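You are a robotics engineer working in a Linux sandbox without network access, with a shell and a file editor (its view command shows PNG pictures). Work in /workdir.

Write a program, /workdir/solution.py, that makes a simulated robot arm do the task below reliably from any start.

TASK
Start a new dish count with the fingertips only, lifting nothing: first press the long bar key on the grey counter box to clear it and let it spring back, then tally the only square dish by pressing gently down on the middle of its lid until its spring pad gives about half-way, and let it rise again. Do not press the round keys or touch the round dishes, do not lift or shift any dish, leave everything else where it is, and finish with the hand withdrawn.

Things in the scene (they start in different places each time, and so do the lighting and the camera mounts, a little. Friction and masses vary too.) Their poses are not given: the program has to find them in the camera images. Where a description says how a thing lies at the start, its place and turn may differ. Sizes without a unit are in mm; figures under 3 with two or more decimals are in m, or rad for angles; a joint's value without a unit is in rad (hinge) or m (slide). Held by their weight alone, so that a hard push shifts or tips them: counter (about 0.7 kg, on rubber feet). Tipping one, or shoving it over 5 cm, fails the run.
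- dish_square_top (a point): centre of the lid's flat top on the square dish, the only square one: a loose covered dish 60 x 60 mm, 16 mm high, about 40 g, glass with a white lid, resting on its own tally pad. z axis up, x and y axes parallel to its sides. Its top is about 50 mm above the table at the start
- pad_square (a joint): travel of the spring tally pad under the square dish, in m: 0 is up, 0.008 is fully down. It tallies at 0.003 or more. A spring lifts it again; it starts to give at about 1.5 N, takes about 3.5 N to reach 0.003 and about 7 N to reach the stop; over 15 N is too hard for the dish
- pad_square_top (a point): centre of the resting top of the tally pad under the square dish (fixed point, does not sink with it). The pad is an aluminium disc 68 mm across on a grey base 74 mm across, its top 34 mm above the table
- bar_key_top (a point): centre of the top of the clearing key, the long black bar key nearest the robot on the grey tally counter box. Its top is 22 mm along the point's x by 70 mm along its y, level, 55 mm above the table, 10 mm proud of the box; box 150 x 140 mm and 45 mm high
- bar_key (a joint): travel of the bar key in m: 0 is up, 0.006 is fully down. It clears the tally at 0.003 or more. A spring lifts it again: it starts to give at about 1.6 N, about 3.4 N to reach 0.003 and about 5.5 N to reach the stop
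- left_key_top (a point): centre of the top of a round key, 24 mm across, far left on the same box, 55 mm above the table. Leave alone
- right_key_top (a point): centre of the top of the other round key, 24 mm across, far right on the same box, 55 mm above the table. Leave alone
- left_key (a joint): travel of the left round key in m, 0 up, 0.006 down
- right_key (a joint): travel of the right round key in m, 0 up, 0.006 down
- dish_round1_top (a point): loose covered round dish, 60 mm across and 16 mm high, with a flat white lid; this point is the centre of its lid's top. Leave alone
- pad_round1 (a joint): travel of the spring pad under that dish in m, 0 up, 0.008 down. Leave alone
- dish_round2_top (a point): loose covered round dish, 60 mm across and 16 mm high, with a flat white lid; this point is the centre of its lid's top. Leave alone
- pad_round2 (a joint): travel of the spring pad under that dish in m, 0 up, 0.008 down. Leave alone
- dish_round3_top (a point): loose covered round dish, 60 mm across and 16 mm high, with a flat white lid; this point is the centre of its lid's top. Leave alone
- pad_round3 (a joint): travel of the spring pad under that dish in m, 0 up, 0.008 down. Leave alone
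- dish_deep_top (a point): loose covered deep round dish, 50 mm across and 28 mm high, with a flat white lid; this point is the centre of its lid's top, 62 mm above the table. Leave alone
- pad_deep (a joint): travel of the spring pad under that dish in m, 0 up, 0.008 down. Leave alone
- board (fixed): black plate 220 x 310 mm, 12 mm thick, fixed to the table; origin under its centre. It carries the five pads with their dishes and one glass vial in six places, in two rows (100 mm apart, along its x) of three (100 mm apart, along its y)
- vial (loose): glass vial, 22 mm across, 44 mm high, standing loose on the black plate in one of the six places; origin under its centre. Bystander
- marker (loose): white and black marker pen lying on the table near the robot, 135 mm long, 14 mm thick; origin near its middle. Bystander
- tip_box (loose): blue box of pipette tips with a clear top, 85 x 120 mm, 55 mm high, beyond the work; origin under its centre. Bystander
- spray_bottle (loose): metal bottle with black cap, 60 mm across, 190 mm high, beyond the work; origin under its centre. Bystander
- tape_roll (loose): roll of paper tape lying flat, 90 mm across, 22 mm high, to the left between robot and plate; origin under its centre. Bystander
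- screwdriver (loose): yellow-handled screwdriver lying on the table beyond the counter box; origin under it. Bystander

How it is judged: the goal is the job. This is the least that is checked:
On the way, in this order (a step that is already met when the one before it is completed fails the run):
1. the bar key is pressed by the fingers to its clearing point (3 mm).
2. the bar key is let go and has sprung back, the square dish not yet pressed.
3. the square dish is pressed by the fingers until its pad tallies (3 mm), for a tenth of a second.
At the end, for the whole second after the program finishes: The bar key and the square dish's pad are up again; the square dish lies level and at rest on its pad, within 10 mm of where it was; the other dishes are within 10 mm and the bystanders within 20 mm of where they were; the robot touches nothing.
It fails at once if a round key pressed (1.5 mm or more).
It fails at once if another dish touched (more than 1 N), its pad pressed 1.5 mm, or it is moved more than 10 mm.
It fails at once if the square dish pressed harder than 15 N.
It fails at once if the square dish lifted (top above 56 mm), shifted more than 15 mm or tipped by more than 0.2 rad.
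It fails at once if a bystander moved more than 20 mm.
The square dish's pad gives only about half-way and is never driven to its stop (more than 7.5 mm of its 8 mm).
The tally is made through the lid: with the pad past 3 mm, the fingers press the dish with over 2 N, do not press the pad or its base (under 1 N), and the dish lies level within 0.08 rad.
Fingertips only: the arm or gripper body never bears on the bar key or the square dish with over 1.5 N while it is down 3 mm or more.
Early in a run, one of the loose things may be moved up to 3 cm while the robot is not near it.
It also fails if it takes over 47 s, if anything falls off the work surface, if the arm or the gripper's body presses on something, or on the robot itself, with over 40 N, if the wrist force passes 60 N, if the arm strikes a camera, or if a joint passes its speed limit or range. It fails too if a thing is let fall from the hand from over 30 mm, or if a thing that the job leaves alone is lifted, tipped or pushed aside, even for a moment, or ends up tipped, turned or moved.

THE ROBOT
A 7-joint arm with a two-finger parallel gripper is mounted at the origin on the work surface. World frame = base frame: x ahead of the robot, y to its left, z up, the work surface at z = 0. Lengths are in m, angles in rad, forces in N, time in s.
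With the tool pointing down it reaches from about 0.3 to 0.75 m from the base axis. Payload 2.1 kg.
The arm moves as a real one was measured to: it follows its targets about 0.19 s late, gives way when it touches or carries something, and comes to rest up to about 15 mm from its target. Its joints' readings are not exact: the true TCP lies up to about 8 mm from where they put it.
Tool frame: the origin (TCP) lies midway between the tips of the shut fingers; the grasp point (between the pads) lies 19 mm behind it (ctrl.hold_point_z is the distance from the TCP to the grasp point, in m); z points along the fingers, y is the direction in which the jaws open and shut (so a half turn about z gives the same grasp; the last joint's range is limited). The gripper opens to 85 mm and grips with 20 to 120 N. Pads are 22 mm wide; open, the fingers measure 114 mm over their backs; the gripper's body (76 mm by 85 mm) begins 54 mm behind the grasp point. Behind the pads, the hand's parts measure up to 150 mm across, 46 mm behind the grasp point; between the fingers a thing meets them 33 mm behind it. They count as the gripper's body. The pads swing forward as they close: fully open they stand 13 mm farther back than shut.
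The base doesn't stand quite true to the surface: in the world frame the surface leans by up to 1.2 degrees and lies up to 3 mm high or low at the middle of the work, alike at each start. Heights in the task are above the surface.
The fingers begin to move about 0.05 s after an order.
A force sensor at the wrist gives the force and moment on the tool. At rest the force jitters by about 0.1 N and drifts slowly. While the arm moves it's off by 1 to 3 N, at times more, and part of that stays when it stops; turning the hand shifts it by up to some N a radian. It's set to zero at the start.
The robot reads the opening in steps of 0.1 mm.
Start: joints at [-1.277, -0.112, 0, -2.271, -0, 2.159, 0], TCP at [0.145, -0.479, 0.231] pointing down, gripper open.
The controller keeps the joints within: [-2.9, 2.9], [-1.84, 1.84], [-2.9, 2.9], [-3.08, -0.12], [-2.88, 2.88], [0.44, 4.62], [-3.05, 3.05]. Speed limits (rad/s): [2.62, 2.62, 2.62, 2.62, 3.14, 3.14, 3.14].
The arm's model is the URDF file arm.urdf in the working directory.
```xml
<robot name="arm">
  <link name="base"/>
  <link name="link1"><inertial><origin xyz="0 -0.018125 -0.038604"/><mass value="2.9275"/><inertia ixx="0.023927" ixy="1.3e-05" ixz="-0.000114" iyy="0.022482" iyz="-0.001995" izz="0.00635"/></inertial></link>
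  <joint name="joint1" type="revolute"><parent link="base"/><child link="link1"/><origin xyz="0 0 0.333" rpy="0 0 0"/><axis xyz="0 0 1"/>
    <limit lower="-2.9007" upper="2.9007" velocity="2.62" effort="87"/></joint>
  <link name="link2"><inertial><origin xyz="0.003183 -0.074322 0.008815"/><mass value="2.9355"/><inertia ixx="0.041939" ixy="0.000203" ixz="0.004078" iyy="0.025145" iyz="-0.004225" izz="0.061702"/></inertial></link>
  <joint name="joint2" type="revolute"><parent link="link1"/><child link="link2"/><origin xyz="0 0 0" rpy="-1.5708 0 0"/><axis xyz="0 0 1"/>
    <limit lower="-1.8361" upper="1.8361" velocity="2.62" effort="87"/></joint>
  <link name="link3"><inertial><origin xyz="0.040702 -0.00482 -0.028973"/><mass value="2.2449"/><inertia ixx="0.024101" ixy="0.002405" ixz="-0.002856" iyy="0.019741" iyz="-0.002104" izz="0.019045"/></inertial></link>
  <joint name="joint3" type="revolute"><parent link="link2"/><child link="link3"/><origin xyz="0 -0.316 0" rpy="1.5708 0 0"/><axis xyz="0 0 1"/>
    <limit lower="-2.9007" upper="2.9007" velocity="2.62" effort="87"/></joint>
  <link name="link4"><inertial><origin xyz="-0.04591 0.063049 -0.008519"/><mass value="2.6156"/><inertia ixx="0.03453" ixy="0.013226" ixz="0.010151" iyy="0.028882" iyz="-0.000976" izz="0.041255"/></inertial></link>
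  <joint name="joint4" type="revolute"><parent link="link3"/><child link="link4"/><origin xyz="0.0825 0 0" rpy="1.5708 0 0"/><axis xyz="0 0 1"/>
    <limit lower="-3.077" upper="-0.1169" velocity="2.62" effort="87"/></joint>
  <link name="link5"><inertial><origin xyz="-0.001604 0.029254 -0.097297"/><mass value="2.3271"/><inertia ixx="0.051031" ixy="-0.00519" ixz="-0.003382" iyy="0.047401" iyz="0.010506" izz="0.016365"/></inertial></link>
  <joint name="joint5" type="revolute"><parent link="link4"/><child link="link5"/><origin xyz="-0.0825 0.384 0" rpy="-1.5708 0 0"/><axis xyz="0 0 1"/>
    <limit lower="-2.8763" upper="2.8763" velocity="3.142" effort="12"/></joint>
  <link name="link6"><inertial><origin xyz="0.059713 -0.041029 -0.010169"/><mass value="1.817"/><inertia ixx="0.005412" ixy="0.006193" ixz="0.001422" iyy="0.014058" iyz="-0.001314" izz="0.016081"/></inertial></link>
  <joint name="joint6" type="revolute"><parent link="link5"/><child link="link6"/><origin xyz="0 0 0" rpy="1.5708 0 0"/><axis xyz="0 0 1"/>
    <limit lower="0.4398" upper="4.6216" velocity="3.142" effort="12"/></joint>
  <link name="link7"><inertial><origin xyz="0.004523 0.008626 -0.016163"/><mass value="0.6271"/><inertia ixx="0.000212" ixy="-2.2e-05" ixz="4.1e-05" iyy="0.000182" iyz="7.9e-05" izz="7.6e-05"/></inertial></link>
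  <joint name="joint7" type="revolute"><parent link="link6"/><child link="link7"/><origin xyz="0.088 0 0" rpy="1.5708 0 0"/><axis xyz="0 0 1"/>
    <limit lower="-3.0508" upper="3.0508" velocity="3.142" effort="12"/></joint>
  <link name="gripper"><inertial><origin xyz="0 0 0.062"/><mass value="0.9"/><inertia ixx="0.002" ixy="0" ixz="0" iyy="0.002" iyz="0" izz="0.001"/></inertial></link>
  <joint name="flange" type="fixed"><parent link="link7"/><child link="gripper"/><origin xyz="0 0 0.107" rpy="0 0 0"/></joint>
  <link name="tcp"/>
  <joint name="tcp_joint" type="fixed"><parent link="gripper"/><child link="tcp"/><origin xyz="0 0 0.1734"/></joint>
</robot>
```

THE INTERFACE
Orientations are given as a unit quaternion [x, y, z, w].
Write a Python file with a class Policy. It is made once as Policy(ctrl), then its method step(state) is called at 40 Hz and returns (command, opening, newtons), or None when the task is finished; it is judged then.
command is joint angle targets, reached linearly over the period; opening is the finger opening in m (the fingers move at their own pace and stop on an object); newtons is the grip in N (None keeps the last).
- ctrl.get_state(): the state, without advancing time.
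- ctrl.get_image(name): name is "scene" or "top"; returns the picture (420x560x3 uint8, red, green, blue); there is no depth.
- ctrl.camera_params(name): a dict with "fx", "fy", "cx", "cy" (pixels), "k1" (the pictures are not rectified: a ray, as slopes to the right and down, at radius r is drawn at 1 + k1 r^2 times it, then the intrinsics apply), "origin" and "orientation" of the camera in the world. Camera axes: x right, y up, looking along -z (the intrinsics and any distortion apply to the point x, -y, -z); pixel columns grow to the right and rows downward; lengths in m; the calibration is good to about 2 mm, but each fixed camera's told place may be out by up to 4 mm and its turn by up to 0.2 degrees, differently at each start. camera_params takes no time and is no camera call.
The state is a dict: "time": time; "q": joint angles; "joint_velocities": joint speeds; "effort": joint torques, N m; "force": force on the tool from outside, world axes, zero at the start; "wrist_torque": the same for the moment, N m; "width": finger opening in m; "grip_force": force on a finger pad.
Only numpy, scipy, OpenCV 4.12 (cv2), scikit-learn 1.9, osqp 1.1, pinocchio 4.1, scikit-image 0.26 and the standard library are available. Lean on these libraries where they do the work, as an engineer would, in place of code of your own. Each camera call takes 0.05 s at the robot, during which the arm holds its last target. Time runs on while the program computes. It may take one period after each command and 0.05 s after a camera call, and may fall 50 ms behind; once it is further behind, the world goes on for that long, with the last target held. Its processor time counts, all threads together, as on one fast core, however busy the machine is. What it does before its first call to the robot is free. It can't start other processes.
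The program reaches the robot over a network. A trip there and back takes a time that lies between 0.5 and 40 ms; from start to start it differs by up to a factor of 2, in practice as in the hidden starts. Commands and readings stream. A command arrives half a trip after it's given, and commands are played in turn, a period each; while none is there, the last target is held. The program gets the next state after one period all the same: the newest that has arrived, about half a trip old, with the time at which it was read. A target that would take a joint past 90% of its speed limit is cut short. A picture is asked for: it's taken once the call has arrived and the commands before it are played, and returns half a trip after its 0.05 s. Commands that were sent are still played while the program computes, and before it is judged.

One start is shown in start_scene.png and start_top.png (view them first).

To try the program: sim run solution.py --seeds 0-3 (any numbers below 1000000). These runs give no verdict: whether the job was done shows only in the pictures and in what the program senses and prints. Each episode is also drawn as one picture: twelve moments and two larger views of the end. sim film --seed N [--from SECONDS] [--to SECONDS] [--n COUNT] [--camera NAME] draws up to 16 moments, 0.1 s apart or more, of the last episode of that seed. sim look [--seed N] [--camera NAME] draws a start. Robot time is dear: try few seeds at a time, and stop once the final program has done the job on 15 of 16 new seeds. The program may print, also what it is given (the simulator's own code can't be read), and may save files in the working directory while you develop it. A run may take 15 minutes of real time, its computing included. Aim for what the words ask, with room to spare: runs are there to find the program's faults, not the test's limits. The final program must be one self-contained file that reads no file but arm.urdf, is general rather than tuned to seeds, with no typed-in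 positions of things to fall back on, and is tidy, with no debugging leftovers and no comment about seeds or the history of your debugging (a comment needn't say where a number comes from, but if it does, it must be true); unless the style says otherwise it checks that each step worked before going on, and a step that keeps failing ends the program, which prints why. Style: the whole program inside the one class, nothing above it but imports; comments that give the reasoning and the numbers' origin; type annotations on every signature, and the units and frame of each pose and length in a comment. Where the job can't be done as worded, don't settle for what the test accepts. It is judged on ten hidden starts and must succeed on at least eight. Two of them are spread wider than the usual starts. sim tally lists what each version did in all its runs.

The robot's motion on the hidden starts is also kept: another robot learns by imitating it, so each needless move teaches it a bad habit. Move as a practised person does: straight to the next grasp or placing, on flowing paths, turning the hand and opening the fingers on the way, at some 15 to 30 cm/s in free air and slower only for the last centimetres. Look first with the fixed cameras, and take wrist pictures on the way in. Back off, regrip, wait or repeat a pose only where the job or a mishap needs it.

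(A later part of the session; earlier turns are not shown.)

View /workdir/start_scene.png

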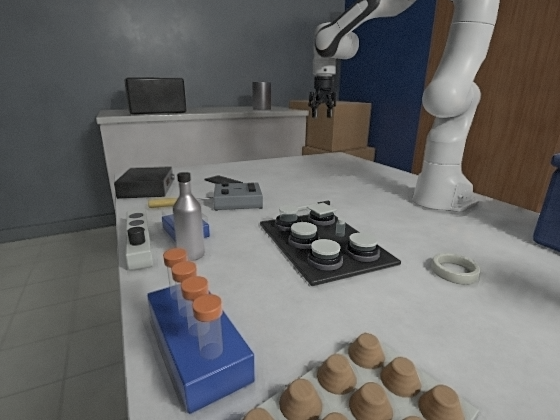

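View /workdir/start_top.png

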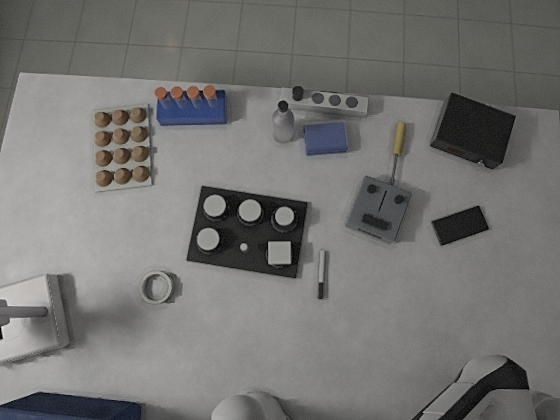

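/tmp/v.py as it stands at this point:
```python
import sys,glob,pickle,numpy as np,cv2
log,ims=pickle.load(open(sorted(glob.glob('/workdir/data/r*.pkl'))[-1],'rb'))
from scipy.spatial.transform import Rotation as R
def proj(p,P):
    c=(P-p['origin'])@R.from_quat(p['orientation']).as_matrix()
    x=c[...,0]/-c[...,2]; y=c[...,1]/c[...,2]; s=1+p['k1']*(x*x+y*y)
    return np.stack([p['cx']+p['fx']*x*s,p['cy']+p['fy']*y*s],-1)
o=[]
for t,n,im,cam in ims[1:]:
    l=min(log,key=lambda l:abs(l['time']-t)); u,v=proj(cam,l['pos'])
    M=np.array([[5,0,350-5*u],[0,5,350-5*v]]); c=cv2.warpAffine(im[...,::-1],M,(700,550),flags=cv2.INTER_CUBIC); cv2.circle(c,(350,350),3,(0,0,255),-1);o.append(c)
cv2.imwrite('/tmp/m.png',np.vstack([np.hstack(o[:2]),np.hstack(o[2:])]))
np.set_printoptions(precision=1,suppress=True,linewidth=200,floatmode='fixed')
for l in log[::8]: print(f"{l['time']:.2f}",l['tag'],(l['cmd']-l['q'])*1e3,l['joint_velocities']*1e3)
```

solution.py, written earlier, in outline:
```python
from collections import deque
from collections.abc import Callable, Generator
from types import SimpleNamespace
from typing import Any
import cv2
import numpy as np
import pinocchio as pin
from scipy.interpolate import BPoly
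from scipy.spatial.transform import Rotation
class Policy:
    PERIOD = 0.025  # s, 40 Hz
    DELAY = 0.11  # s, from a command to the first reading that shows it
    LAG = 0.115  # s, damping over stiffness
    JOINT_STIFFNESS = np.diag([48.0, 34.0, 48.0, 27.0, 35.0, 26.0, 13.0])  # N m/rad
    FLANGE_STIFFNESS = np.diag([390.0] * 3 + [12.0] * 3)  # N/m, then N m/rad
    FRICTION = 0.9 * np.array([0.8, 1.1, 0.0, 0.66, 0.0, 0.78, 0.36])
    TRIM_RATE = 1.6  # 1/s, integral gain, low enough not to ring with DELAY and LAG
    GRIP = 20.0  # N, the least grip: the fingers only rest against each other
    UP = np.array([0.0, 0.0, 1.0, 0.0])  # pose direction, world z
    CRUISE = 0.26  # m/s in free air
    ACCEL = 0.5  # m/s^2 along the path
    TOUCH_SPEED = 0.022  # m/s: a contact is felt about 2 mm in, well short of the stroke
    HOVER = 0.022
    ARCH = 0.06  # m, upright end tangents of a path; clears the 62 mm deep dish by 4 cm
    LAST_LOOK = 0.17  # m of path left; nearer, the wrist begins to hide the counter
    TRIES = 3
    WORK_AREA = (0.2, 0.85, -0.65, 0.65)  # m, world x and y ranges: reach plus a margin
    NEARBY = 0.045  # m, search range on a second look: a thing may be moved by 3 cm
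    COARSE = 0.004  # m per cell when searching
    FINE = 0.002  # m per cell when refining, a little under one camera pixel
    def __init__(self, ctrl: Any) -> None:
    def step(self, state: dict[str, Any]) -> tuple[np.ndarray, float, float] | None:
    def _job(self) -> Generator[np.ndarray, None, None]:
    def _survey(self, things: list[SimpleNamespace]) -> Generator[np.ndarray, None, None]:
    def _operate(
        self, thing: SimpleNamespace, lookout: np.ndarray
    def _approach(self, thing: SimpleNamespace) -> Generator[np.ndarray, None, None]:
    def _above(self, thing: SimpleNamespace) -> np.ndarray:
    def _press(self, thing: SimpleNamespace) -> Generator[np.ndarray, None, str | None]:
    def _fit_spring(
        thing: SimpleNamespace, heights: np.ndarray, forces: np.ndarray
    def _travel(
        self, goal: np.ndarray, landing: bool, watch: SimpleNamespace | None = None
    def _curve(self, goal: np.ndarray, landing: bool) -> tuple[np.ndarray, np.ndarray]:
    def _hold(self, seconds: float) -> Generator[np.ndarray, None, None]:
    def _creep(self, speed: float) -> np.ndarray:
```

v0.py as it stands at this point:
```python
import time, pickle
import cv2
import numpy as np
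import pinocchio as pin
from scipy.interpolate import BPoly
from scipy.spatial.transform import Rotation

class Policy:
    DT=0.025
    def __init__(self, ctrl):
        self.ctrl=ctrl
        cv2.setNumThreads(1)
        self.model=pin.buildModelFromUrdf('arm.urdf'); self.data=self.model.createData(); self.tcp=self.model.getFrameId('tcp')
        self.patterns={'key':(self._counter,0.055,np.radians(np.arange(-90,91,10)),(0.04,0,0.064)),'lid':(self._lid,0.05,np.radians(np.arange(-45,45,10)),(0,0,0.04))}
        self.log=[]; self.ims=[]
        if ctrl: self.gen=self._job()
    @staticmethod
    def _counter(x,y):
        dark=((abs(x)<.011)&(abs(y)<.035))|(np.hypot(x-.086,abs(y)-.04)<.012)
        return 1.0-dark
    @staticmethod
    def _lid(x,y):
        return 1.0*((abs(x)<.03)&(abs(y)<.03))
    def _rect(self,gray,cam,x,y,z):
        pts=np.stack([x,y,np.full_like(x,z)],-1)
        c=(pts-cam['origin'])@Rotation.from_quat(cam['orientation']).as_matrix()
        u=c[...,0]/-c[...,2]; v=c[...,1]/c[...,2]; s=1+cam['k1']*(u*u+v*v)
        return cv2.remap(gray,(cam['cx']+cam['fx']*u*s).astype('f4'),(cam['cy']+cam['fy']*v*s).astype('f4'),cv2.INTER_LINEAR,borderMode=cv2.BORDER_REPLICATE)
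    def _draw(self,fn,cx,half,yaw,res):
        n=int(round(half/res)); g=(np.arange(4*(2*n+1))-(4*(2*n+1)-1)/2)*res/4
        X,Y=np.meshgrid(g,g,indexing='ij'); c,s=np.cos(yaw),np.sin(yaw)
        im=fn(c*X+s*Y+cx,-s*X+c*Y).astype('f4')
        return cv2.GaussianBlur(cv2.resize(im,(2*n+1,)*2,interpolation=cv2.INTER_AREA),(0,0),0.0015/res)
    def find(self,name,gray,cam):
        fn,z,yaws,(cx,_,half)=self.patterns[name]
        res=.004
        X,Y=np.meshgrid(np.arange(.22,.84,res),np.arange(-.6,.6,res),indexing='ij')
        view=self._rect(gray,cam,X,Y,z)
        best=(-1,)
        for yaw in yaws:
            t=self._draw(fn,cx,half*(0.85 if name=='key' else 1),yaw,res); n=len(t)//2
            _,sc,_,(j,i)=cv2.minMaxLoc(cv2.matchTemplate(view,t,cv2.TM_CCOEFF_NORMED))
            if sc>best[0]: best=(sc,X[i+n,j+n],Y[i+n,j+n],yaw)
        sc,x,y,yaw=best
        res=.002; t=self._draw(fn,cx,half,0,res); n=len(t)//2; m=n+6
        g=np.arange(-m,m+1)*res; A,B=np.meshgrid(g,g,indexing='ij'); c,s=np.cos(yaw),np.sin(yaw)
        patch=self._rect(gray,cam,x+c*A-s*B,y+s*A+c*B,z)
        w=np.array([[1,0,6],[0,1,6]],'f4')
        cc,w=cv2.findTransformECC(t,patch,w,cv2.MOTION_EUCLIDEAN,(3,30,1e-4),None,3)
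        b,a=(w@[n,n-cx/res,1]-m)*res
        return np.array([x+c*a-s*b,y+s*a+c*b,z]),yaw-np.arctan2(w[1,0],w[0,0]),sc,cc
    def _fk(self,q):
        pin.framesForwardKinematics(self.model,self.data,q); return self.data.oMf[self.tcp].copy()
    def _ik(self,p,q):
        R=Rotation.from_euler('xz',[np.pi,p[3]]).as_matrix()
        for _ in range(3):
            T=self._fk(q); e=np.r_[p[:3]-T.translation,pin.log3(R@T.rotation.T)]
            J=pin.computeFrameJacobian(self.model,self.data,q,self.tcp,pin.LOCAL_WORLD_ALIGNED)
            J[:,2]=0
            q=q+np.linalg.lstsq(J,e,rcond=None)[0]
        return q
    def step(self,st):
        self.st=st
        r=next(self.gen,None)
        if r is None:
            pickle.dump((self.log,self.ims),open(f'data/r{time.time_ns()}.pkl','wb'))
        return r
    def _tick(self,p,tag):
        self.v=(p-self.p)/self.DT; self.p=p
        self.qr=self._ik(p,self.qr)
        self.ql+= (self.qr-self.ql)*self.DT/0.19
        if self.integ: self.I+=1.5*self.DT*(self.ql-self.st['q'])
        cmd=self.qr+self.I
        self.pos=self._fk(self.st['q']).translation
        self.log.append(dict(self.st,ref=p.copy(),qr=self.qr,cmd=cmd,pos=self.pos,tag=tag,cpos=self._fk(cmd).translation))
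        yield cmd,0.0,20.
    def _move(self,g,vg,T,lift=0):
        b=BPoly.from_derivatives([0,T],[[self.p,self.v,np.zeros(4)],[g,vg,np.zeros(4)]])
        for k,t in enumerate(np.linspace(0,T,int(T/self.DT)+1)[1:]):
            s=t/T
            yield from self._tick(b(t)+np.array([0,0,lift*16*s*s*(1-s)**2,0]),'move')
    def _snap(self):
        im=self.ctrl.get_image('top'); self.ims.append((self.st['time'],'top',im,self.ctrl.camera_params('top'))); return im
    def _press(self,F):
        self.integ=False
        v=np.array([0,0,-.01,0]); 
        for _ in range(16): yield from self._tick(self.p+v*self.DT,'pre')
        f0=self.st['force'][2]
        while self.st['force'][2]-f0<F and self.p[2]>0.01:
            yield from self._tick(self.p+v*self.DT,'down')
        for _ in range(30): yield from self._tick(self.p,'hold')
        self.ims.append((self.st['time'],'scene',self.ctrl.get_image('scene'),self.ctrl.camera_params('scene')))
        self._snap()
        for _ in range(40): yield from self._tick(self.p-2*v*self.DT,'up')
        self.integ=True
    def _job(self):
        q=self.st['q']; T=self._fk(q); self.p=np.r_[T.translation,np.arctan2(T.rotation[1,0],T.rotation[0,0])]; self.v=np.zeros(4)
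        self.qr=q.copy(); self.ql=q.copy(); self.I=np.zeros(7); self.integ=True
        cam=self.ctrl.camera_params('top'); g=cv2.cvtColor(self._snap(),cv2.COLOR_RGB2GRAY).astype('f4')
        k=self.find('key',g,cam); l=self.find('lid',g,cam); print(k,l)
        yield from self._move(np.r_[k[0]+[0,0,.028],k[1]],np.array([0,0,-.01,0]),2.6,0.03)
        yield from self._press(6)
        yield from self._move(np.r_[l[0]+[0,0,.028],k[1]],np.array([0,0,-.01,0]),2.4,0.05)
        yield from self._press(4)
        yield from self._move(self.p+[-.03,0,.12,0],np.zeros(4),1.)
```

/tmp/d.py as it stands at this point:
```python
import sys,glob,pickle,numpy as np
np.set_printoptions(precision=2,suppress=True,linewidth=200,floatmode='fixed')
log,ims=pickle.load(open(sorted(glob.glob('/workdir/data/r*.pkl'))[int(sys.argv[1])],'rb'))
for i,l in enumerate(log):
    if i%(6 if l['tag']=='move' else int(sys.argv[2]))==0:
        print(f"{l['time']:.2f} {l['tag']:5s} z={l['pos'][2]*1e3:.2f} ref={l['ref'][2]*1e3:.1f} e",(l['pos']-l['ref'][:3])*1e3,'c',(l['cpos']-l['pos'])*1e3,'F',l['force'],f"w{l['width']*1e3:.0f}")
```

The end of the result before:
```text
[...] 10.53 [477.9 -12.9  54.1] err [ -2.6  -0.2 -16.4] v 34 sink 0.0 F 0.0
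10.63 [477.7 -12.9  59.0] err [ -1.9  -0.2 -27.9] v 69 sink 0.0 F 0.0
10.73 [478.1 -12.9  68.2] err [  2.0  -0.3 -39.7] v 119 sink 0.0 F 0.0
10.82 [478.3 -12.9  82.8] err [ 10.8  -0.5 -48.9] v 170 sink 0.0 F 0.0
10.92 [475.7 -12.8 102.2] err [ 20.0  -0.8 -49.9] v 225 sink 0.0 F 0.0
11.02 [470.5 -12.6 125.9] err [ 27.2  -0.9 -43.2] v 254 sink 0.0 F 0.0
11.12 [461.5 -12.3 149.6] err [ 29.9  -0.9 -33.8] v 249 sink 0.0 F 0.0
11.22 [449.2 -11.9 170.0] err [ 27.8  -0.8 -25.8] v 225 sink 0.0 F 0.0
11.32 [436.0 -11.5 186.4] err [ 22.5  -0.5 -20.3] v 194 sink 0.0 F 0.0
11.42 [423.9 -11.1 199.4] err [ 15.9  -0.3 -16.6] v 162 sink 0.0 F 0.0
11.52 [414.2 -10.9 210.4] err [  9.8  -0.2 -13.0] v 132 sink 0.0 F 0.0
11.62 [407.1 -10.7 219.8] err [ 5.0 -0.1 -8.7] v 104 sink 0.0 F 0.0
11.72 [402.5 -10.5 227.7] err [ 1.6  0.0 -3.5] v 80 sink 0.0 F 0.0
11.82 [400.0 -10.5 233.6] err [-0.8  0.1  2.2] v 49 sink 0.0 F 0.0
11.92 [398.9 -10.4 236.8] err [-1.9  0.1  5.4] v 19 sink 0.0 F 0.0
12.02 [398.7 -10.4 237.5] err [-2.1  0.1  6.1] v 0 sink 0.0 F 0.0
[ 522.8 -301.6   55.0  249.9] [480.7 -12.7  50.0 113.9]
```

```bash
cd /workdir; cat > /tmp/tail.py <<'E'


import pickle, time
Base = Policy
class Policy(Base):
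    SNAP = SNAPFLAG
    def __init__(s, ctrl):
        s.log=[]; s.ims=[]; s.tag='move'; s.looks=[]
        super().__init__(ctrl)
    def _picture(s):
        p=super()._picture(); s.ims.append((s.state['time'],'top',p.astype('u1'),s.camera)); return p
    def _locate(s,th,p,a):
        r=super()._locate(th,p,a); print(f"  t={s.state['time']:.2f}",th.name,None if r is None else np.round(r,4)); return r
    def _press(s,th):
        s.tag=th.name; r=yield from super()._press(th); s.tag='move'; return r
    def step(s,st):
        r=super().step(st)
        if r is None:
            for n in('top','scene'): s.ims.append((st['time'],n+'_end',s.ctrl.get_image(n),s.ctrl.camera_params(n)))
            pickle.dump((s.log,s.ims,dict(key=s.key.pose,dish=s.dish.pose)),open(f'data/r{time.time_ns()}.pkl','wb'))
        else:
            s.log.append(dict(st,ref=s.pose.copy(),cmd=r[0],pos=s._forward(st['q'])[:3],tag=s.tag,cpos=s._forward(r[0])[:3],trim=s.trim.copy()))
            if s.SNAP and s.tag!='move' and len(s.log)>9 and all(np.all(l['ref']==s.pose) for l in s.log[-9:]) and np.any(s.log[-10]['ref']!=s.pose):
                s.ims.append((st['time'],'scene',s.ctrl.get_image('scene'),s.ctrl.camera_params('scene')))
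        return r
E
cat > /tmp/mk.sh <<'E'
cd /workdir; (cat solution.py; sed "s/SNAPFLAG/$1/" /tmp/tail.py) > dev.py
E
sed -i 's/log,ims=pickle/log,ims,_=pickle/; s/%(6 if/%(4 if/' /tmp/d.py
sh /tmp/mk.sh True; sim run dev.py --seeds 1-2; python3 /tmp/d.py -2 2
```

```text
seed 1: ran (13.51 s)
  peaks (forces smoothed over 0.04 s; joint_speed as a share of its limit): {'wrist_N': 4.96, 'joint_speed': 0.31}
  printed:
      t=0.00 bar key [ 0.4415 -0.2569  0.055   0.1449]
      t=0.00 square dish [0.3935 0.1947 0.05   0.1971]
      t=1.28 bar key [ 0.441  -0.2568  0.055   0.1425]
    bar key: down 4.8 mm with 4.7 N
      t=4.23 square dish [0.3935 0.1947 0.05   0.1943]
    square dish: down 4.2 mm with 4.6 N
seed 2: ran (14.01 s)
  peaks (forces smoothed over 0.04 s; joint_speed as a share of its limit): {'wrist_N': 5.07, 'joint_speed': 0.24}
  printed:
      t=0.00 bar key [ 0.4742 -0.2382  0.055  -0.5865]
      t=0.00 square dish [ 0.5241  0.2526  0.05   -0.5835]
      t=1.42 bar key [ 0.4775 -0.2208  0.055  -0.5804]
    bar key: down 4.8 mm with 4.5 N
      t=4.51 square dish [ 0.5242  0.2526  0.05   -0.5836]
    square dish: down 4.2 mm with 4.4 N
seed 1 drawn, picture: /workdir/pics/film_5_1.png
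seed 2 drawn, picture: /workdir/pics/film_5_2.png
2 run
0.00 move  z=230.73 ref=230.6 e [-0.23 -0.17  0.12] c [1.00 0.94 0.46] F [0.00 0.00 0.00] w85
0.16 move  z=230.73 ref=228.9 e [-3.47 -2.58  1.80] c [ 4.45  3.48 -1.18] F [0.04 0.06 0.06] w82
0.26 move  z=229.72 ref=225.4 e [-10.25  -7.11   4.36] c [11.22  8.04 -3.72] F [-0.22 -0.06 -0.03] w69
0.36 move  z=227.38 ref=220.0 e [-18.87 -13.19   7.37] c [19.82 14.16 -6.70] F [-0.55 -0.25  0.21] w54
0.46 move  z=223.72 ref=213.2 e [-27.79 -20.20  10.51] c [28.72 21.21 -9.81] F [-0.87 -0.40  0.21] w39
0.56 move  z=218.60 ref=205.4 e [-36.41 -27.48  13.17] c [ 37.31  28.55 -12.42] F [-0.05  0.23  0.85] w23
0.66 move  z=212.04 ref=197.9 e [-42.17 -32.71  14.12] c [ 43.02  33.83 -13.31] F [-0.22 -0.23 -0.31] w7
0.76 move  z=204.46 ref=191.0 e [-44.15 -34.92  13.46] c [ 45.01  36.02 -12.68] F [-0.02  0.43 -0.98] w0
0.86 move  z=196.68 ref=184.5 e [-43.79 -34.87  12.20] c [ 46.59  32.93 -16.48] F [-0.12  0.46 -0.76] w0
0.96 move  z=189.26 ref=178.2 e [-42.88 -33.92  11.06] c [ 45.75  32.19 -15.36] F [ 1.42  0.51 -0.69] w0
1.06 move  z=182.61 ref=172.1 e [-42.61 -32.83  10.54] c [ 45.53  31.29 -14.87] F [-0.04  0.49  0.32] w0
1.16 move  z=176.68 ref=165.9 e [-43.00 -32.05  10.75] c [ 45.94  30.71 -15.09] F [-0.02  0.61 -1.01] w0
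1.26 move  z=171.10 ref=159.7 e [-43.68 -31.58  11.39] c [ 49.41  27.71 -14.15] F [ 0.79  1.82 -0.19] w0
1.42 move  z=162.40 ref=153.2 e [-33.20 -22.63   9.18] c [ 39.10  19.05 -12.01] F [ 2.54  2.21 -0.19] w0
1.52 move  z=157.19 ref=146.4 e [-38.40 -25.00  10.84] c [ 44.42  21.71 -13.77] F [0.80 1.36 0.13] w0
1.62 move  z=152.38 ref=139.3 e [-41.60 -26.85  13.06] c [ 47.73  23.82 -16.06] F [-0.21  2.54 -0.54] w0
1.72 move  z=147.06 ref=131.8 e [-40.12 -25.44  15.23] c [ 46.31  22.62 -18.30] F [ 0.16  1.63 -0.02] w0
1.82 move  z=140.76 ref=123.3 e [-35.18 -21.13  17.44] c [ 41.41  18.47 -20.59] F [1.11 2.97 0.64] w0
1.92 move  z=133.45 ref=113.1 e [-28.04 -15.07  20.38] c [ 34.27  12.52 -23.60] F [1.19 2.78 0.73] w0
2.02 move  z=125.01 ref=101.6 e [-19.02  -7.87  23.39] c [ 25.21   5.38 -26.67] F [ 0.98  2.98 -0.01] w0
2.12 move  z=115.16 ref=91.4 e [-10.16  -1.22  23.75] c [ 16.46  -2.15 -27.09] F [1.03 3.37 0.05] w0
2.22 move  z=103.94 ref=83.6 e [-4.25  2.85 20.32] c [ 10.47  -7.20 -23.71] F [ 1.62  3.21 -0.37] w0
2.32 move  z=92.55 ref=78.5 e [-1.92  3.69 14.09] c [  7.56  -9.45 -17.56] F [1.42 3.25 0.03] w0
2.42 move  z=82.77 ref=75.9 e [-1.33  3.07  6.87] c [  6.29 -10.86 -10.34] F [ 0.69  2.39 -0.11] w0
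2.52 bar key z=75.77 ref=73.7 e [-1.07  2.39  2.06] c [  6.08 -10.74  -5.55] F [ 0.52  2.94 -0.04] w0
2.57 bar key z=73.48 ref=72.6 e [-1.07  1.75  0.85] c [  6.15 -10.20  -4.35] F [ 0.63  2.94 -0.67] w0
2.62 bar key z=71.90 ref=71.6 e [-1.08  0.95  0.35] c [ 6.22 -9.31 -3.87] F [0.81 2.81 0.10] w0
2.67 bar key z=70.83 ref=70.5 e [-1.08  0.18  0.36] c [ 6.30 -8.20 -3.91] F [0.62 2.68 0.05] w0
2.72 bar key z=70.10 ref=69.4 e [-1.05 -0.52  0.71] c [ 6.31 -6.86 -4.32] F [ 0.65  2.54 -0.03] w0
2.77 bar key z=69.55 ref=68.3 e [-0.95 -0.99  1.24] c [ 6.12 -5.60 -4.93] F [0.46 2.57 0.11] w0
2.82 bar key z=69.01 ref=67.2 e [-0.81 -1.15  1.78] c [ 5.74 -4.73 -5.56] F [0.40 2.52 0.23] w0
2.87 bar key z=68.42 ref=66.2 e [-0.71 -1.22  2.27] c [ 5.39 -4.13 -6.12] F [0.54 3.01 0.06] w0
2.92 bar key z=67.75 ref=65.1 e [-0.64 -1.28  2.68] c [ 5.11 -3.68 -6.58] F [0.57 2.84 0.14] w0
2.97 bar key z=66.96 ref=64.0 e [-0.56 -1.30  2.97] c [ 4.89 -3.37 -6.91] F [0.33 2.63 0.14] w0
3.02 bar key z=66.07 ref=62.9 e [-0.51 -1.33  3.16] c [ 4.75 -3.11 -7.12] F [0.67 2.81 0.02] w0
3.07 bar key z=65.06 ref=61.8 e [-0.50 -1.36  3.23] c [ 4.69 -2.89 -7.21] F [0.44 2.68 0.19] w0
3.12 bar key z=63.98 ref=60.8 e [-0.47 -1.36  3.23] c [ 4.66 -2.73 -7.22] F [0.74 2.58 0.14] w0
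3.17 bar key z=62.85 ref=59.7 e [-0.46 -1.34  3.18] c [ 4.67 -2.62 -7.17] F [0.58 2.77 0.12] w0
3.22 bar key z=61.70 ref=58.6 e [-0.45 -1.33  3.11] c [ 4.69 -2.53 -7.09] F [0.81 2.76 0.02] w0
3.27 bar key z=60.56 ref=57.5 e [-0.45 -1.37  3.05] c [ 4.74 -2.39 -7.03] F [ 0.68  2.73 -0.11] w0
3.32 bar key z=59.39 ref=56.4 e [-0.45 -1.33  2.96] c [ 4.81 -2.33 -6.93] F [0.43 2.85 0.53] w0
3.37 bar key z=58.48 ref=55.4 e [-0.43 -1.38  3.06] c [ 4.85 -2.19 -7.02] F [-0.18  2.95  1.98] w-0
3.42 bar key z=57.89 ref=54.6 e [-0.40 -1.39  3.34] c [ 4.88 -2.07 -7.31] F [-0.06  3.23  2.59] w-0
3.47 bar key z=57.54 ref=53.8 e [-0.39 -1.38  3.75] c [ 4.92 -1.99 -7.71] F [-0.34  3.07  2.75] w-0
3.52 bar key z=57.26 ref=53.1 e [-0.39 -1.37  4.15] c [ 4.98 -1.91 -8.10] F [-0.65  3.18  2.86] w-0
3.57 bar key z=56.98 ref=52.5 e [-0.39 -1.38  4.51] c [ 5.02 -1.79 -8.46] F [-0.65  3.18  2.83] w-0
3.62 bar key z=56.69 ref=51.9 e [-0.38 -1.38  4.80] c [ 5.05 -1.69 -8.75] F [-0.53  3.29  3.07] w-0
3.67 bar key z=56.34 ref=51.4 e [-0.37 -1.40  4.97] c [ 5.09 -1.56 -8.92] F [-0.81  3.34  3.29] w-0
3.72 bar key z=55.97 ref=50.9 e [-0.36 -1.40  5.03] c [ 5.10 -1.45 -8.98] F [-0.86  3.19  3.56] w-0
3.77 bar key z=55.60 ref=50.6 e [-0.35 -1.41  5.01] c [ 5.11 -1.32 -8.96] F [-0.93  3.40  3.58] w-0
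3.82 bar key z=55.23 ref=50.3 e [-0.34 -1.40  4.94] c [ 5.12 -1.22 -8.88] F [-0.73  3.29  3.80] w-0
3.87 bar key z=54.91 ref=50.0 e [-0.34 -1.41  4.92] c [ 5.15 -1.09 -8.86] F [-1.12  3.41  4.00] w-0
3.92 bar key z=54.66 ref=49.8 e [-0.33 -1.41  4.82] c [ 5.11 -0.95 -8.73] F [-1.25  3.50  4.27] w-0
3.97 bar key z=54.47 ref=49.8 e [-0.33 -1.43  4.62] c [ 4.96 -0.71 -8.27] F [-1.08  3.36  4.34] w-0
4.02 bar key z=54.30 ref=49.8 e [-0.33 -1.39  4.46] c [ 4.54 -0.38 -7.41] F [-1.29  3.34  4.52] w-0
4.07 bar key z=54.21 ref=49.8 e [-0.33 -1.42  4.37] c [ 3.88  0.16 -6.35] F [-1.03  3.44  4.62] w-0
4.18 bar key z=54.20 ref=49.8 e [-0.32 -1.41  4.36] c [ 2.76  0.49 -5.01] F [-1.22  3.31  4.63] w-0
4.23 bar key z=54.19 ref=50.7 e [-0.34 -1.40  3.53] c [-1.94  3.51  0.23] F [-1.19  3.16  4.68] w-0
4.35 bar key z=54.19 ref=52.3 e [-0.33 -1.40  1.88] c [-1.89  3.42  1.91] F [-1.38  3.47  4.67] w-0
4.40 bar key z=54.20 ref=54.0 e [-0.33 -1.41  0.24] c [-1.90  3.75  3.53] F [-1.26  3.29  4.65] w-0
4.45 bar key z=54.21 ref=55.6 e [-0.32 -1.40 -1.41] c [-1.85  3.94  5.17] F [-1.37  3.32  4.48] w-0
4.50 bar key z=54.37 ref=57.3 e [-0.32 -1.41 -2.89] c [-1.76  4.08  6.66] F [-1.11  3.44  4.57] w-0
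4.55 bar key z=54.79 ref=58.9 e [-0.34 -1.41 -4.13] c [-1.62  4.19  7.90] F [-0.91  3.27  4.11] w-0
4.60 bar key z=55.52 ref=60.6 e [-0.32 -1.38 -5.05] c [-1.50  4.21  8.84] F [-0.78  2.91  3.72] w-0
4.65 bar key z=56.44 ref=62.2 e [-0.35 -1.36 -5.78] c [-1.28  4.22  9.59] F [-0.71  2.54  3.32] w-0
4.70 bar key z=57.54 ref=63.9 e [-0.37 -1.34 -6.33] c [-1.05  4.20 10.18] F [-0.72  2.40  2.44] w-0
4.75 bar key z=58.65 ref=65.5 e [-0.40 -1.31 -6.87] c [-0.80  4.17 10.75] F [-0.42  2.65  2.07] w-0
4.80 bar key z=59.76 ref=67.2 e [-0.37 -1.29 -7.41] c [-0.61  4.15 11.33] F [0.62 2.75 0.29] w-0
4.85 move  z=60.64 ref=69.8 e [-0.17 -1.13 -9.11] c [-0.39  3.83 13.12] F [0.83 2.69 0.15] w0
4.95 move  z=62.10 ref=78.7 e [  0.15  -0.64 -16.57] c [ 0.06  3.26 20.75] F [ 0.56  2.42 -0.22] w0
5.05 move  z=64.65 ref=92.2 e [  0.48  -2.74 -27.60] c [-3.64  7.61 30.87] F [ 0.25  2.70 -0.54] w0
5.15 move  z=70.41 ref=107.0 e [  1.87 -13.45 -36.55] c [-5.19 18.30 39.65] F [ 0.93  2.21 -0.41] w0
5.25 move  z=80.54 ref=117.8 e [  4.12 -32.18 -37.27] c [-7.61 36.89 40.22] F [ 0.26  2.34 -1.55] w0
5.35 move  z=94.55 ref=124.6 e [  7.93 -50.21 -30.03] c [-11.57  54.72  32.87] F [ 0.54  0.53 -0.03] w0
5.45 move  z=108.40 ref=128.8 e [ 11.63 -60.08 -20.43] c [-15.40  64.36  23.21] F [1.09 1.32 0.19] w0
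5.55 move  z=118.90 ref=131.6 e [ 14.11 -61.87 -12.73] c [-18.01  65.90  15.47] F [1.49 1.77 1.03] w0
5.65 move  z=125.41 ref=133.5 e [ 14.96 -59.63  -8.07] c [-18.99  63.39  10.79] F [ 1.45  2.72 -0.22] w0
5.75 move  z=128.83 ref=134.6 e [ 14.46 -57.05  -5.78] c [-18.28  60.44   8.40] F [ 0.88  4.07 -0.16] w0
5.85 move  z=130.53 ref=135.2 e [ 13.11 -55.72  -4.66] c [-13.54  58.28   6.43] F [ 0.61  2.86 -0.10] w0
5.95 move  z=131.47 ref=135.3 e [ 11.60 -55.50  -3.83] c [-10.20  57.79   5.17] F [-0.06  2.83 -0.46] w0
6.05 move  z=132.24 ref=135.0 e [ 10.54 -55.81  -2.72] c [-9.07 58.09  4.04] F [0.91 2.08 0.60] w0
6.15 move  z=132.78 ref=134.2 e [ 10.15 -56.20  -1.43] c [-8.78 58.47  2.77] F [ 0.95  2.89 -0.03] w0
6.25 move  z=132.88 ref=133.0 e [  9.70 -56.33  -0.15] c [-8.44 58.58  1.52] F [0.68 3.28 0.61] w0
6.35 move  z=132.55 ref=131.4 e [  9.10 -56.37   1.18] c [-5.10 59.00 -5.54] F [ 0.25  2.60 -0.41] w0
6.45 move  z=131.76 ref=129.1 e [  8.43 -56.39   2.63] c [-0.83 59.96 -5.58] F [ 0.78  2.52 -0.17] w0
6.55 move  z=130.20 ref=126.2 e [  7.92 -55.73   3.99] c [-0.52 59.62 -7.00] F [0.44 3.36 0.41] w0
6.65 move  z=128.29 ref=122.6 e [  6.95 -52.64   5.66] c [ 0.24 56.80 -8.73] F [0.61 2.18 0.05] w0
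6.75 move  z=125.75 ref=118.2 e [  5.24 -47.57   7.55] c [  1.76  51.93 -10.69] F [0.90 2.90 0.34] w0
6.85 move  z=122.71 ref=112.5 e [  3.54 -41.28  10.19] c [  3.29  45.80 -13.39] F [ 0.48  3.41 -0.34] w0
6.95 move  z=118.87 ref=104.9 e [  2.11 -33.97  14.01] c [  4.58  38.58 -17.28] F [-0.34  3.34  0.30] w0
7.05 move  z=113.84 ref=95.0 e [  0.76 -24.37  18.86] c [  5.82  29.01 -22.21] F [ 0.94  3.17 -0.09] w0
7.15 move  z=107.04 ref=85.3 e [ -0.52 -13.21  21.76] c [  7.28  17.71 -25.17] F [0.35 4.14 0.45] w0
7.25 move  z=98.10 ref=77.8 e [-1.45 -4.63 20.27] c [  8.11   8.59 -23.82] F [0.37 3.31 0.07] w0
7.35 move  z=87.87 ref=73.0 e [-1.81 -0.77 14.87] c [  7.14   3.50 -18.79] F [-0.07  2.92  0.05] w0
7.45 move  z=78.28 ref=70.9 e [-1.77 -0.42  7.38] c [  8.58   2.23 -11.16] F [0.90 2.72 0.10] w0
7.55 square dish z=71.00 ref=68.8 e [-2.05 -0.53  2.23] c [10.53  1.49 -5.88] F [ 0.46  2.43 -0.49] w0
7.60 square dish z=68.54 ref=67.8 e [-2.15 -0.55  0.74] c [11.13  1.48 -4.35] F [ 0.62  2.72 -0.52] w0
7.65 square dish z=66.88 ref=66.8 e [-2.01 -0.48  0.05] c [11.29  1.43 -3.64] F [ 0.58  2.43 -0.33] w0
7.70 square dish z=65.80 ref=65.9 e [-1.66 -0.35 -0.06] c [11.08  1.34 -3.54] F [ 0.64  2.52 -0.18] w0
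7.75 square dish z=65.15 ref=64.9 e [-1.17 -0.22  0.25] c [10.57  1.23 -3.87] F [0.59 2.37 0.21] w0
7.80 square dish z=64.71 ref=63.9 e [-0.61 -0.08  0.78] c [ 9.78  1.06 -4.45] F [0.52 2.65 0.41] w0
7.85 square dish z=64.33 ref=63.0 e [-0.07  0.01  1.37] c [ 8.70  0.88 -5.13] F [0.52 2.90 0.16] w0
7.90 square dish z=63.87 ref=62.0 e [0.30 0.09 1.88] c [ 7.57  0.60 -5.75] F [0.68 2.66 0.16] w0
7.95 square dish z=63.30 ref=61.0 e [0.53 0.12 2.27] c [ 6.60  0.38 -6.25] F [0.92 2.66 0.24] w0
8.00 square dish z=62.58 ref=60.1 e [0.62 0.17 2.52] c [ 6.01  0.21 -6.57] F [0.58 2.80 0.33] w0
8.05 square dish z=61.76 ref=59.1 e [0.63 0.18 2.66] c [ 5.68  0.14 -6.74] F [0.50 2.92 0.02] w0
8.10 square dish z=60.86 ref=58.1 e [0.66 0.19 2.74] c [ 5.45  0.08 -6.84] F [0.50 2.70 0.32] w0
8.15 square dish z=59.90 ref=57.2 e [0.66 0.19 2.74] c [ 5.32  0.05 -6.85] F [0.73 2.64 0.17] w0
8.20 square dish z=58.90 ref=56.2 e [0.65 0.20 2.71] c [ 5.24  0.04 -6.82] F [ 0.74  3.05 -0.08] w0
8.25 square dish z=57.89 ref=55.2 e [0.65 0.18 2.67] c [ 5.17  0.04 -6.78] F [ 0.43  2.73 -0.00] w0
8.30 square dish z=56.84 ref=54.3 e [0.60 0.18 2.58] c [ 5.19  0.04 -6.68] F [0.45 2.84 0.25] w0
8.35 square dish z=55.83 ref=53.3 e [0.61 0.16 2.55] c [ 5.16  0.06 -6.64] F [0.50 2.68 0.03] w0
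8.40 square dish z=54.82 ref=52.3 e [0.58 0.17 2.50] c [ 5.18  0.05 -6.58] F [0.82 2.70 0.21] w0
8.45 square dish z=53.85 ref=51.4 e [0.60 0.20 2.50] c [ 5.14  0.02 -6.58] F [ 0.80  2.79 -0.16] w0
8.50 square dish z=52.87 ref=50.4 e [0.59 0.18 2.49] c [ 5.14  0.04 -6.55] F [0.81 2.75 0.04] w0
8.55 square dish z=51.89 ref=49.4 e [0.56 0.17 2.48] c [ 5.18  0.06 -6.54] F [0.57 2.91 0.12] w0
8.60 square dish z=50.95 ref=48.4 e [0.58 0.19 2.50] c [ 5.16  0.04 -6.55] F [ 0.45  3.02 -0.09] w0
8.65 square dish z=50.00 ref=47.5 e [0.55 0.17 2.52] c [ 5.19  0.06 -6.56] F [ 0.53  2.78 -0.06] w0
8.70 square dish z=49.06 ref=46.5 e [0.54 0.19 2.55] c [ 5.22  0.05 -6.58] F [ 0.56  2.72 -0.06] w0
8.75 square dish z=48.12 ref=45.5 e [0.56 0.19 2.58] c [ 5.20  0.06 -6.60] F [0.77 2.72 0.10] w0
8.80 square dish z=47.20 ref=44.6 e [0.57 0.18 2.62] c [ 5.21  0.08 -6.63] F [ 0.59  2.69 -0.08] w0
8.85 square dish z=46.24 ref=43.6 e [0.52 0.18 2.63] c [ 5.28  0.10 -6.63] F [0.70 2.62 0.09] w0
8.90 square dish z=45.36 ref=42.7 e [0.56 0.22 2.66] c [ 5.25  0.06 -6.66] F [0.21 2.47 1.65] w0
8.95 square dish z=44.79 ref=41.9 e [0.72 0.28 2.86] c [ 4.95 -0.07 -6.87] F [0.18 2.59 1.97] w0
9.00 square dish z=44.40 ref=41.3 e [0.88 0.36 3.14] c [ 4.53 -0.27 -7.17] F [0.19 2.49 2.44] w0
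9.05 square dish z=44.14 ref=40.7 e [1.07 0.47 3.49] c [ 4.05 -0.54 -7.53] F [0.31 2.53 2.51] w0
9.10 square dish z=43.92 ref=40.1 e [1.28 0.55 3.82] c [ 3.51 -0.77 -7.88] F [0.11 2.48 2.77] w0
9.15 square dish z=43.67 ref=39.6 e [1.42 0.64 4.07] c [ 3.08 -0.99 -8.15] F [0.27 2.52 3.09] w0
9.20 square dish z=43.39 ref=39.2 e [1.54 0.70 4.24] c [ 2.71 -1.17 -8.33] F [0.20 2.54 3.24] w0
9.25 square dish z=43.12 ref=38.8 e [1.63 0.76 4.33] c [ 2.40 -1.34 -8.43] F [0.32 2.60 3.43] w-0
9.30 square dish z=42.81 ref=38.5 e [1.71 0.79 4.33] c [ 2.13 -1.47 -8.43] F [0.16 2.60 3.64] w-0
9.35 square dish z=42.53 ref=38.2 e [1.78 0.81 4.35] c [ 1.88 -1.57 -8.45] F [-0.01  2.38  3.73] w-0
9.40 square dish z=42.26 ref=37.9 e [1.81 0.84 4.38] c [ 1.67 -1.68 -8.47] F [-0.02  2.51  3.75] w-0
9.45 square dish z=42.07 ref=37.6 e [1.88 0.87 4.50] c [ 1.42 -1.80 -8.57] F [-0.07  2.46  4.14] w-0
9.50 square dish z=41.90 ref=37.6 e [1.92 0.89 4.32] c [ 1.05 -1.97 -7.87] F [0.03 2.54 4.02] w-0
9.55 square dish z=41.76 ref=37.6 e [1.94 0.91 4.18] c [ 0.28 -2.36 -5.75] F [0.09 2.57 4.30] w-0
9.60 square dish z=41.64 ref=37.6 e [1.93 0.89 4.07] c [-0.54 -2.74 -3.62] F [0.14 2.58 4.39] w-0
9.65 square dish z=41.59 ref=37.6 e [1.94 0.90 4.02] c [-1.12 -3.03 -2.56] F [0.10 2.48 4.42] w-0
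9.77 square dish z=41.53 ref=37.6 e [1.92 0.88 3.96] c [-1.65 -3.29 -2.48] F [0.30 2.62 4.53] w-0
9.82 square dish z=41.52 ref=39.2 e [1.92 0.90 2.29] c [-6.15 -5.52  1.39] F [0.17 2.68 4.44] w-0
9.87 square dish z=41.52 ref=40.9 e [1.90 0.89 0.64] c [-6.34 -5.60  3.02] F [0.17 2.54 4.44] w-0
9.92 square dish z=41.53 ref=42.5 e [ 1.91  0.88 -1.00] c [-6.52 -5.66  4.65] F [0.21 2.57 4.33] w-0
9.97 square dish z=41.72 ref=44.2 e [ 1.93  0.89 -2.46] c [-6.71 -5.75  6.10] F [0.16 2.66 4.03] w-0
10.02 square dish z=42.11 ref=45.8 e [ 1.91  0.86 -3.71] c [-6.86 -5.79  7.34] F [0.38 2.97 3.72] w-0
10.07 square dish z=42.82 ref=47.5 e [ 1.89  0.87 -4.65] c [-7.00 -5.87  8.27] F [0.70 3.04 3.32] w-0
10.12 square dish z=43.78 ref=49.1 e [ 1.90  0.86 -5.34] c [-7.17 -5.93  8.94] F [0.76 3.00 2.73] w-0
10.17 square dish z=44.88 ref=50.8 e [ 1.85  0.86 -5.90] c [-7.27 -5.99  9.49] F [0.88 3.17 2.41] w-0
10.22 square dish z=45.96 ref=52.4 e [ 1.67  0.75 -6.47] c [-7.23 -5.95 10.05] F [1.28 2.73 0.56] w-0
10.27 square dish z=46.73 ref=54.1 e [ 0.95  0.40 -7.35] c [-6.59 -5.62 10.92] F [1.00 2.59 0.20] w0
10.32 move  z=47.32 ref=56.7 e [ 0.10 -0.03 -9.35] c [-5.58 -5.09 12.94] F [ 0.89  2.45 -0.07] w0
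10.42 move  z=48.87 ref=65.6 e [ -1.10  -0.65 -16.72] c [-1.44 -3.02 20.90] F [ 0.58  2.77 -0.33] w0
10.52 move  z=51.86 ref=79.5 e [ -1.35  -0.74 -27.65] c [-0.49 -2.56 32.02] F [ 0.85  2.38 -0.57] w0
10.62 move  z=57.83 ref=98.3 e [ -0.02  -0.15 -40.49] c [-1.85 -3.22 44.89] F [ 0.99  2.63 -1.07] w0
10.72 move  z=68.58 ref=121.4 e [  5.58   2.60 -52.85] c [-11.08  -7.97  55.77] F [ 0.42  2.48 -0.70] w0
10.82 move  z=84.52 ref=143.7 e [ 14.55   6.98 -59.13] c [-20.04 -12.60  61.76] F [ 0.43  3.51 -0.87] w0
10.92 move  z=105.35 ref=162.0 e [ 22.53  10.86 -56.65] c [-27.99 -16.64  59.02] F [ 1.37  3.27 -0.19] w0
11.02 move  z=129.40 ref=177.3 e [ 28.24  13.64 -47.87] c [-33.67 -19.51  50.01] F [0.94 2.81 0.33] w0
11.12 move  z=152.26 ref=190.2 e [ 29.42  14.15 -37.99] c [-34.84 -20.04  39.94] F [1.33 2.81 0.86] w0
11.22 move  z=171.32 ref=201.6 e [ 26.31  12.53 -30.25] c [-31.74 -18.39  32.03] F [0.79 3.24 0.85] w0
11.32 move  z=186.36 ref=211.5 e [ 20.54   9.62 -25.17] c [-26.01 -15.39  26.83] F [0.39 3.90 0.70] w0
11.42 move  z=198.43 ref=219.8 e [ 14.15   6.41 -21.39] c [-19.69 -12.07  22.95] F [ 0.68  2.75 -0.38] w0
11.52 move  z=208.50 ref=225.9 e [  8.68   3.67 -17.44] c [-12.14  -7.71  21.56] F [0.47 2.12 0.04] w0
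11.62 move  z=217.16 ref=229.7 e [  4.65   1.65 -12.53] c [-8.04 -4.96 16.91] F [-0.41  2.35 -0.28] w0
11.72 move  z=224.40 ref=230.7 e [ 1.88  0.25 -6.34] c [-5.20 -3.12 10.70] F [0.55 2.09 0.44] w0
11.82 move  z=229.02 ref=230.7 e [-0.04 -0.70 -1.72] c [-3.15 -1.85  6.05] F [0.50 2.68 0.32] w0
11.92 move  z=231.11 ref=230.7 e [-0.78 -1.05  0.38] c [-1.86 -1.07  3.46] F [0.42 2.72 0.26] w0
12.02 move  z=231.31 ref=230.7 e [-0.90 -1.12  0.58] c [1.47 0.71 0.02] F [ 0.74  2.61 -0.05] w0
```

```bash
cd /workdir; cat > /tmp/v.py <<'E'
import sys,glob,pickle,numpy as np,cv2
sys.path.insert(0,'/workdir')
from solution import Policy
from scipy.spatial.transform import Rotation as R
class C:
    def get_state(s): return dict(time=0,q=np.array([-1.277,-.112,0,-2.271,0,2.159,0]))
    def camera_params(s,n): return None
P=Policy(C())
def proj(p,P):
    c=(P-p['origin'])@R.from_quat(p['orientation']).as_matrix()
    x=c[...,0]/-c[...,2]; y=c[...,1]/c[...,2]; s=1+p['k1']*(x*x+y*y)
    return np.stack([p['cx']+p['fx']*x*s,p['cy']+p['fy']*y*s],-1)
rows=[]
for f in sorted(glob.glob('/workdir/data/r*.pkl'))[-int(sys.argv[1]):]:
  log,ims,T=pickle.load(open(f,'rb')); o=[]
  for t,n,im,cam in ims:
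    l=min(log,key=lambda l:abs(l['time']-t))
    if n=='top_end':
        P.camera=cam; r=P._locate(P.key,cv2.cvtColor(im,cv2.COLOR_RGB2GRAY).astype('f4'),P.WORK_AREA); print('key end - used',None if r is None else np.round((r-T['key'])*1e3,1))
    if n=='scene': u,v=proj(cam,l['pos']); z=6
    elif n=='top' and 0<t<3.2: u,v=proj(cam,T['key'][:3]); z=1.6; im=cv2.cvtColor(im,cv2.COLOR_GRAY2RGB)
    else: continue
    M=np.array([[z,0,200-z*u],[0,z,170-z*v]]); c=cv2.warpAffine(im[...,::-1],M,(400,300),flags=cv2.INTER_CUBIC); cv2.circle(c,(200,170),2,(0,0,255),-1);o.append(c)
  rows.append(np.hstack((o+[o[0]*0]*4)[:4]))
cv2.imwrite('/tmp/m.png',np.vstack(rows))
E
python3 /tmp/v.py 2; sim film --seed 2 --from 0 --to 3 --n 16 --camera top
```

View /tmp/m.png

```text
key end - used [-9.6 23.3  0.  -0.7]
key end - used [-0.1  0.3  0.  -2. ]
picture: /workdir/pics/part_0_2.png
```

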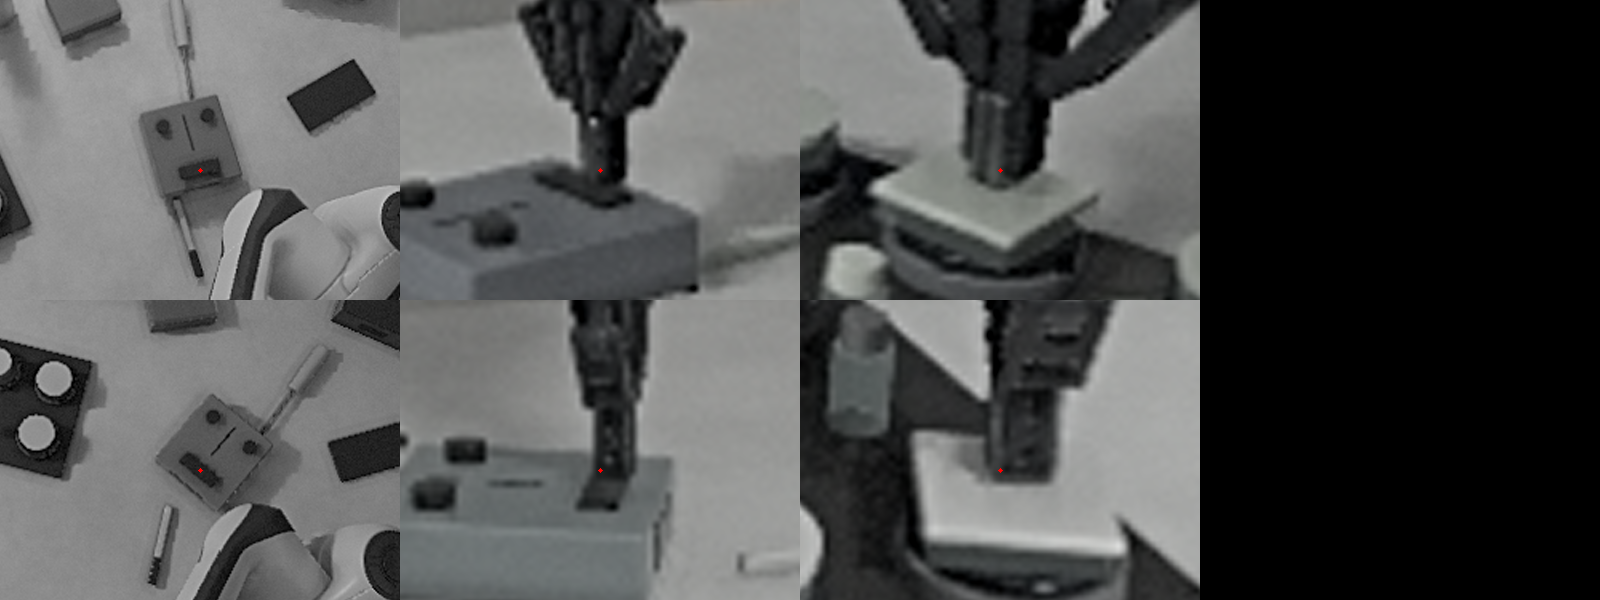

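```bash
cd /workdir; sim film --seed 1 --from 1.0 --to 2.5 --n 16 --camera top; ls pics | grep part
```

View /workdir/pics/part_0_2.png

```text
picture: /workdir/pics/part_1_1.png
part_0_2.png
part_1_1.png
```

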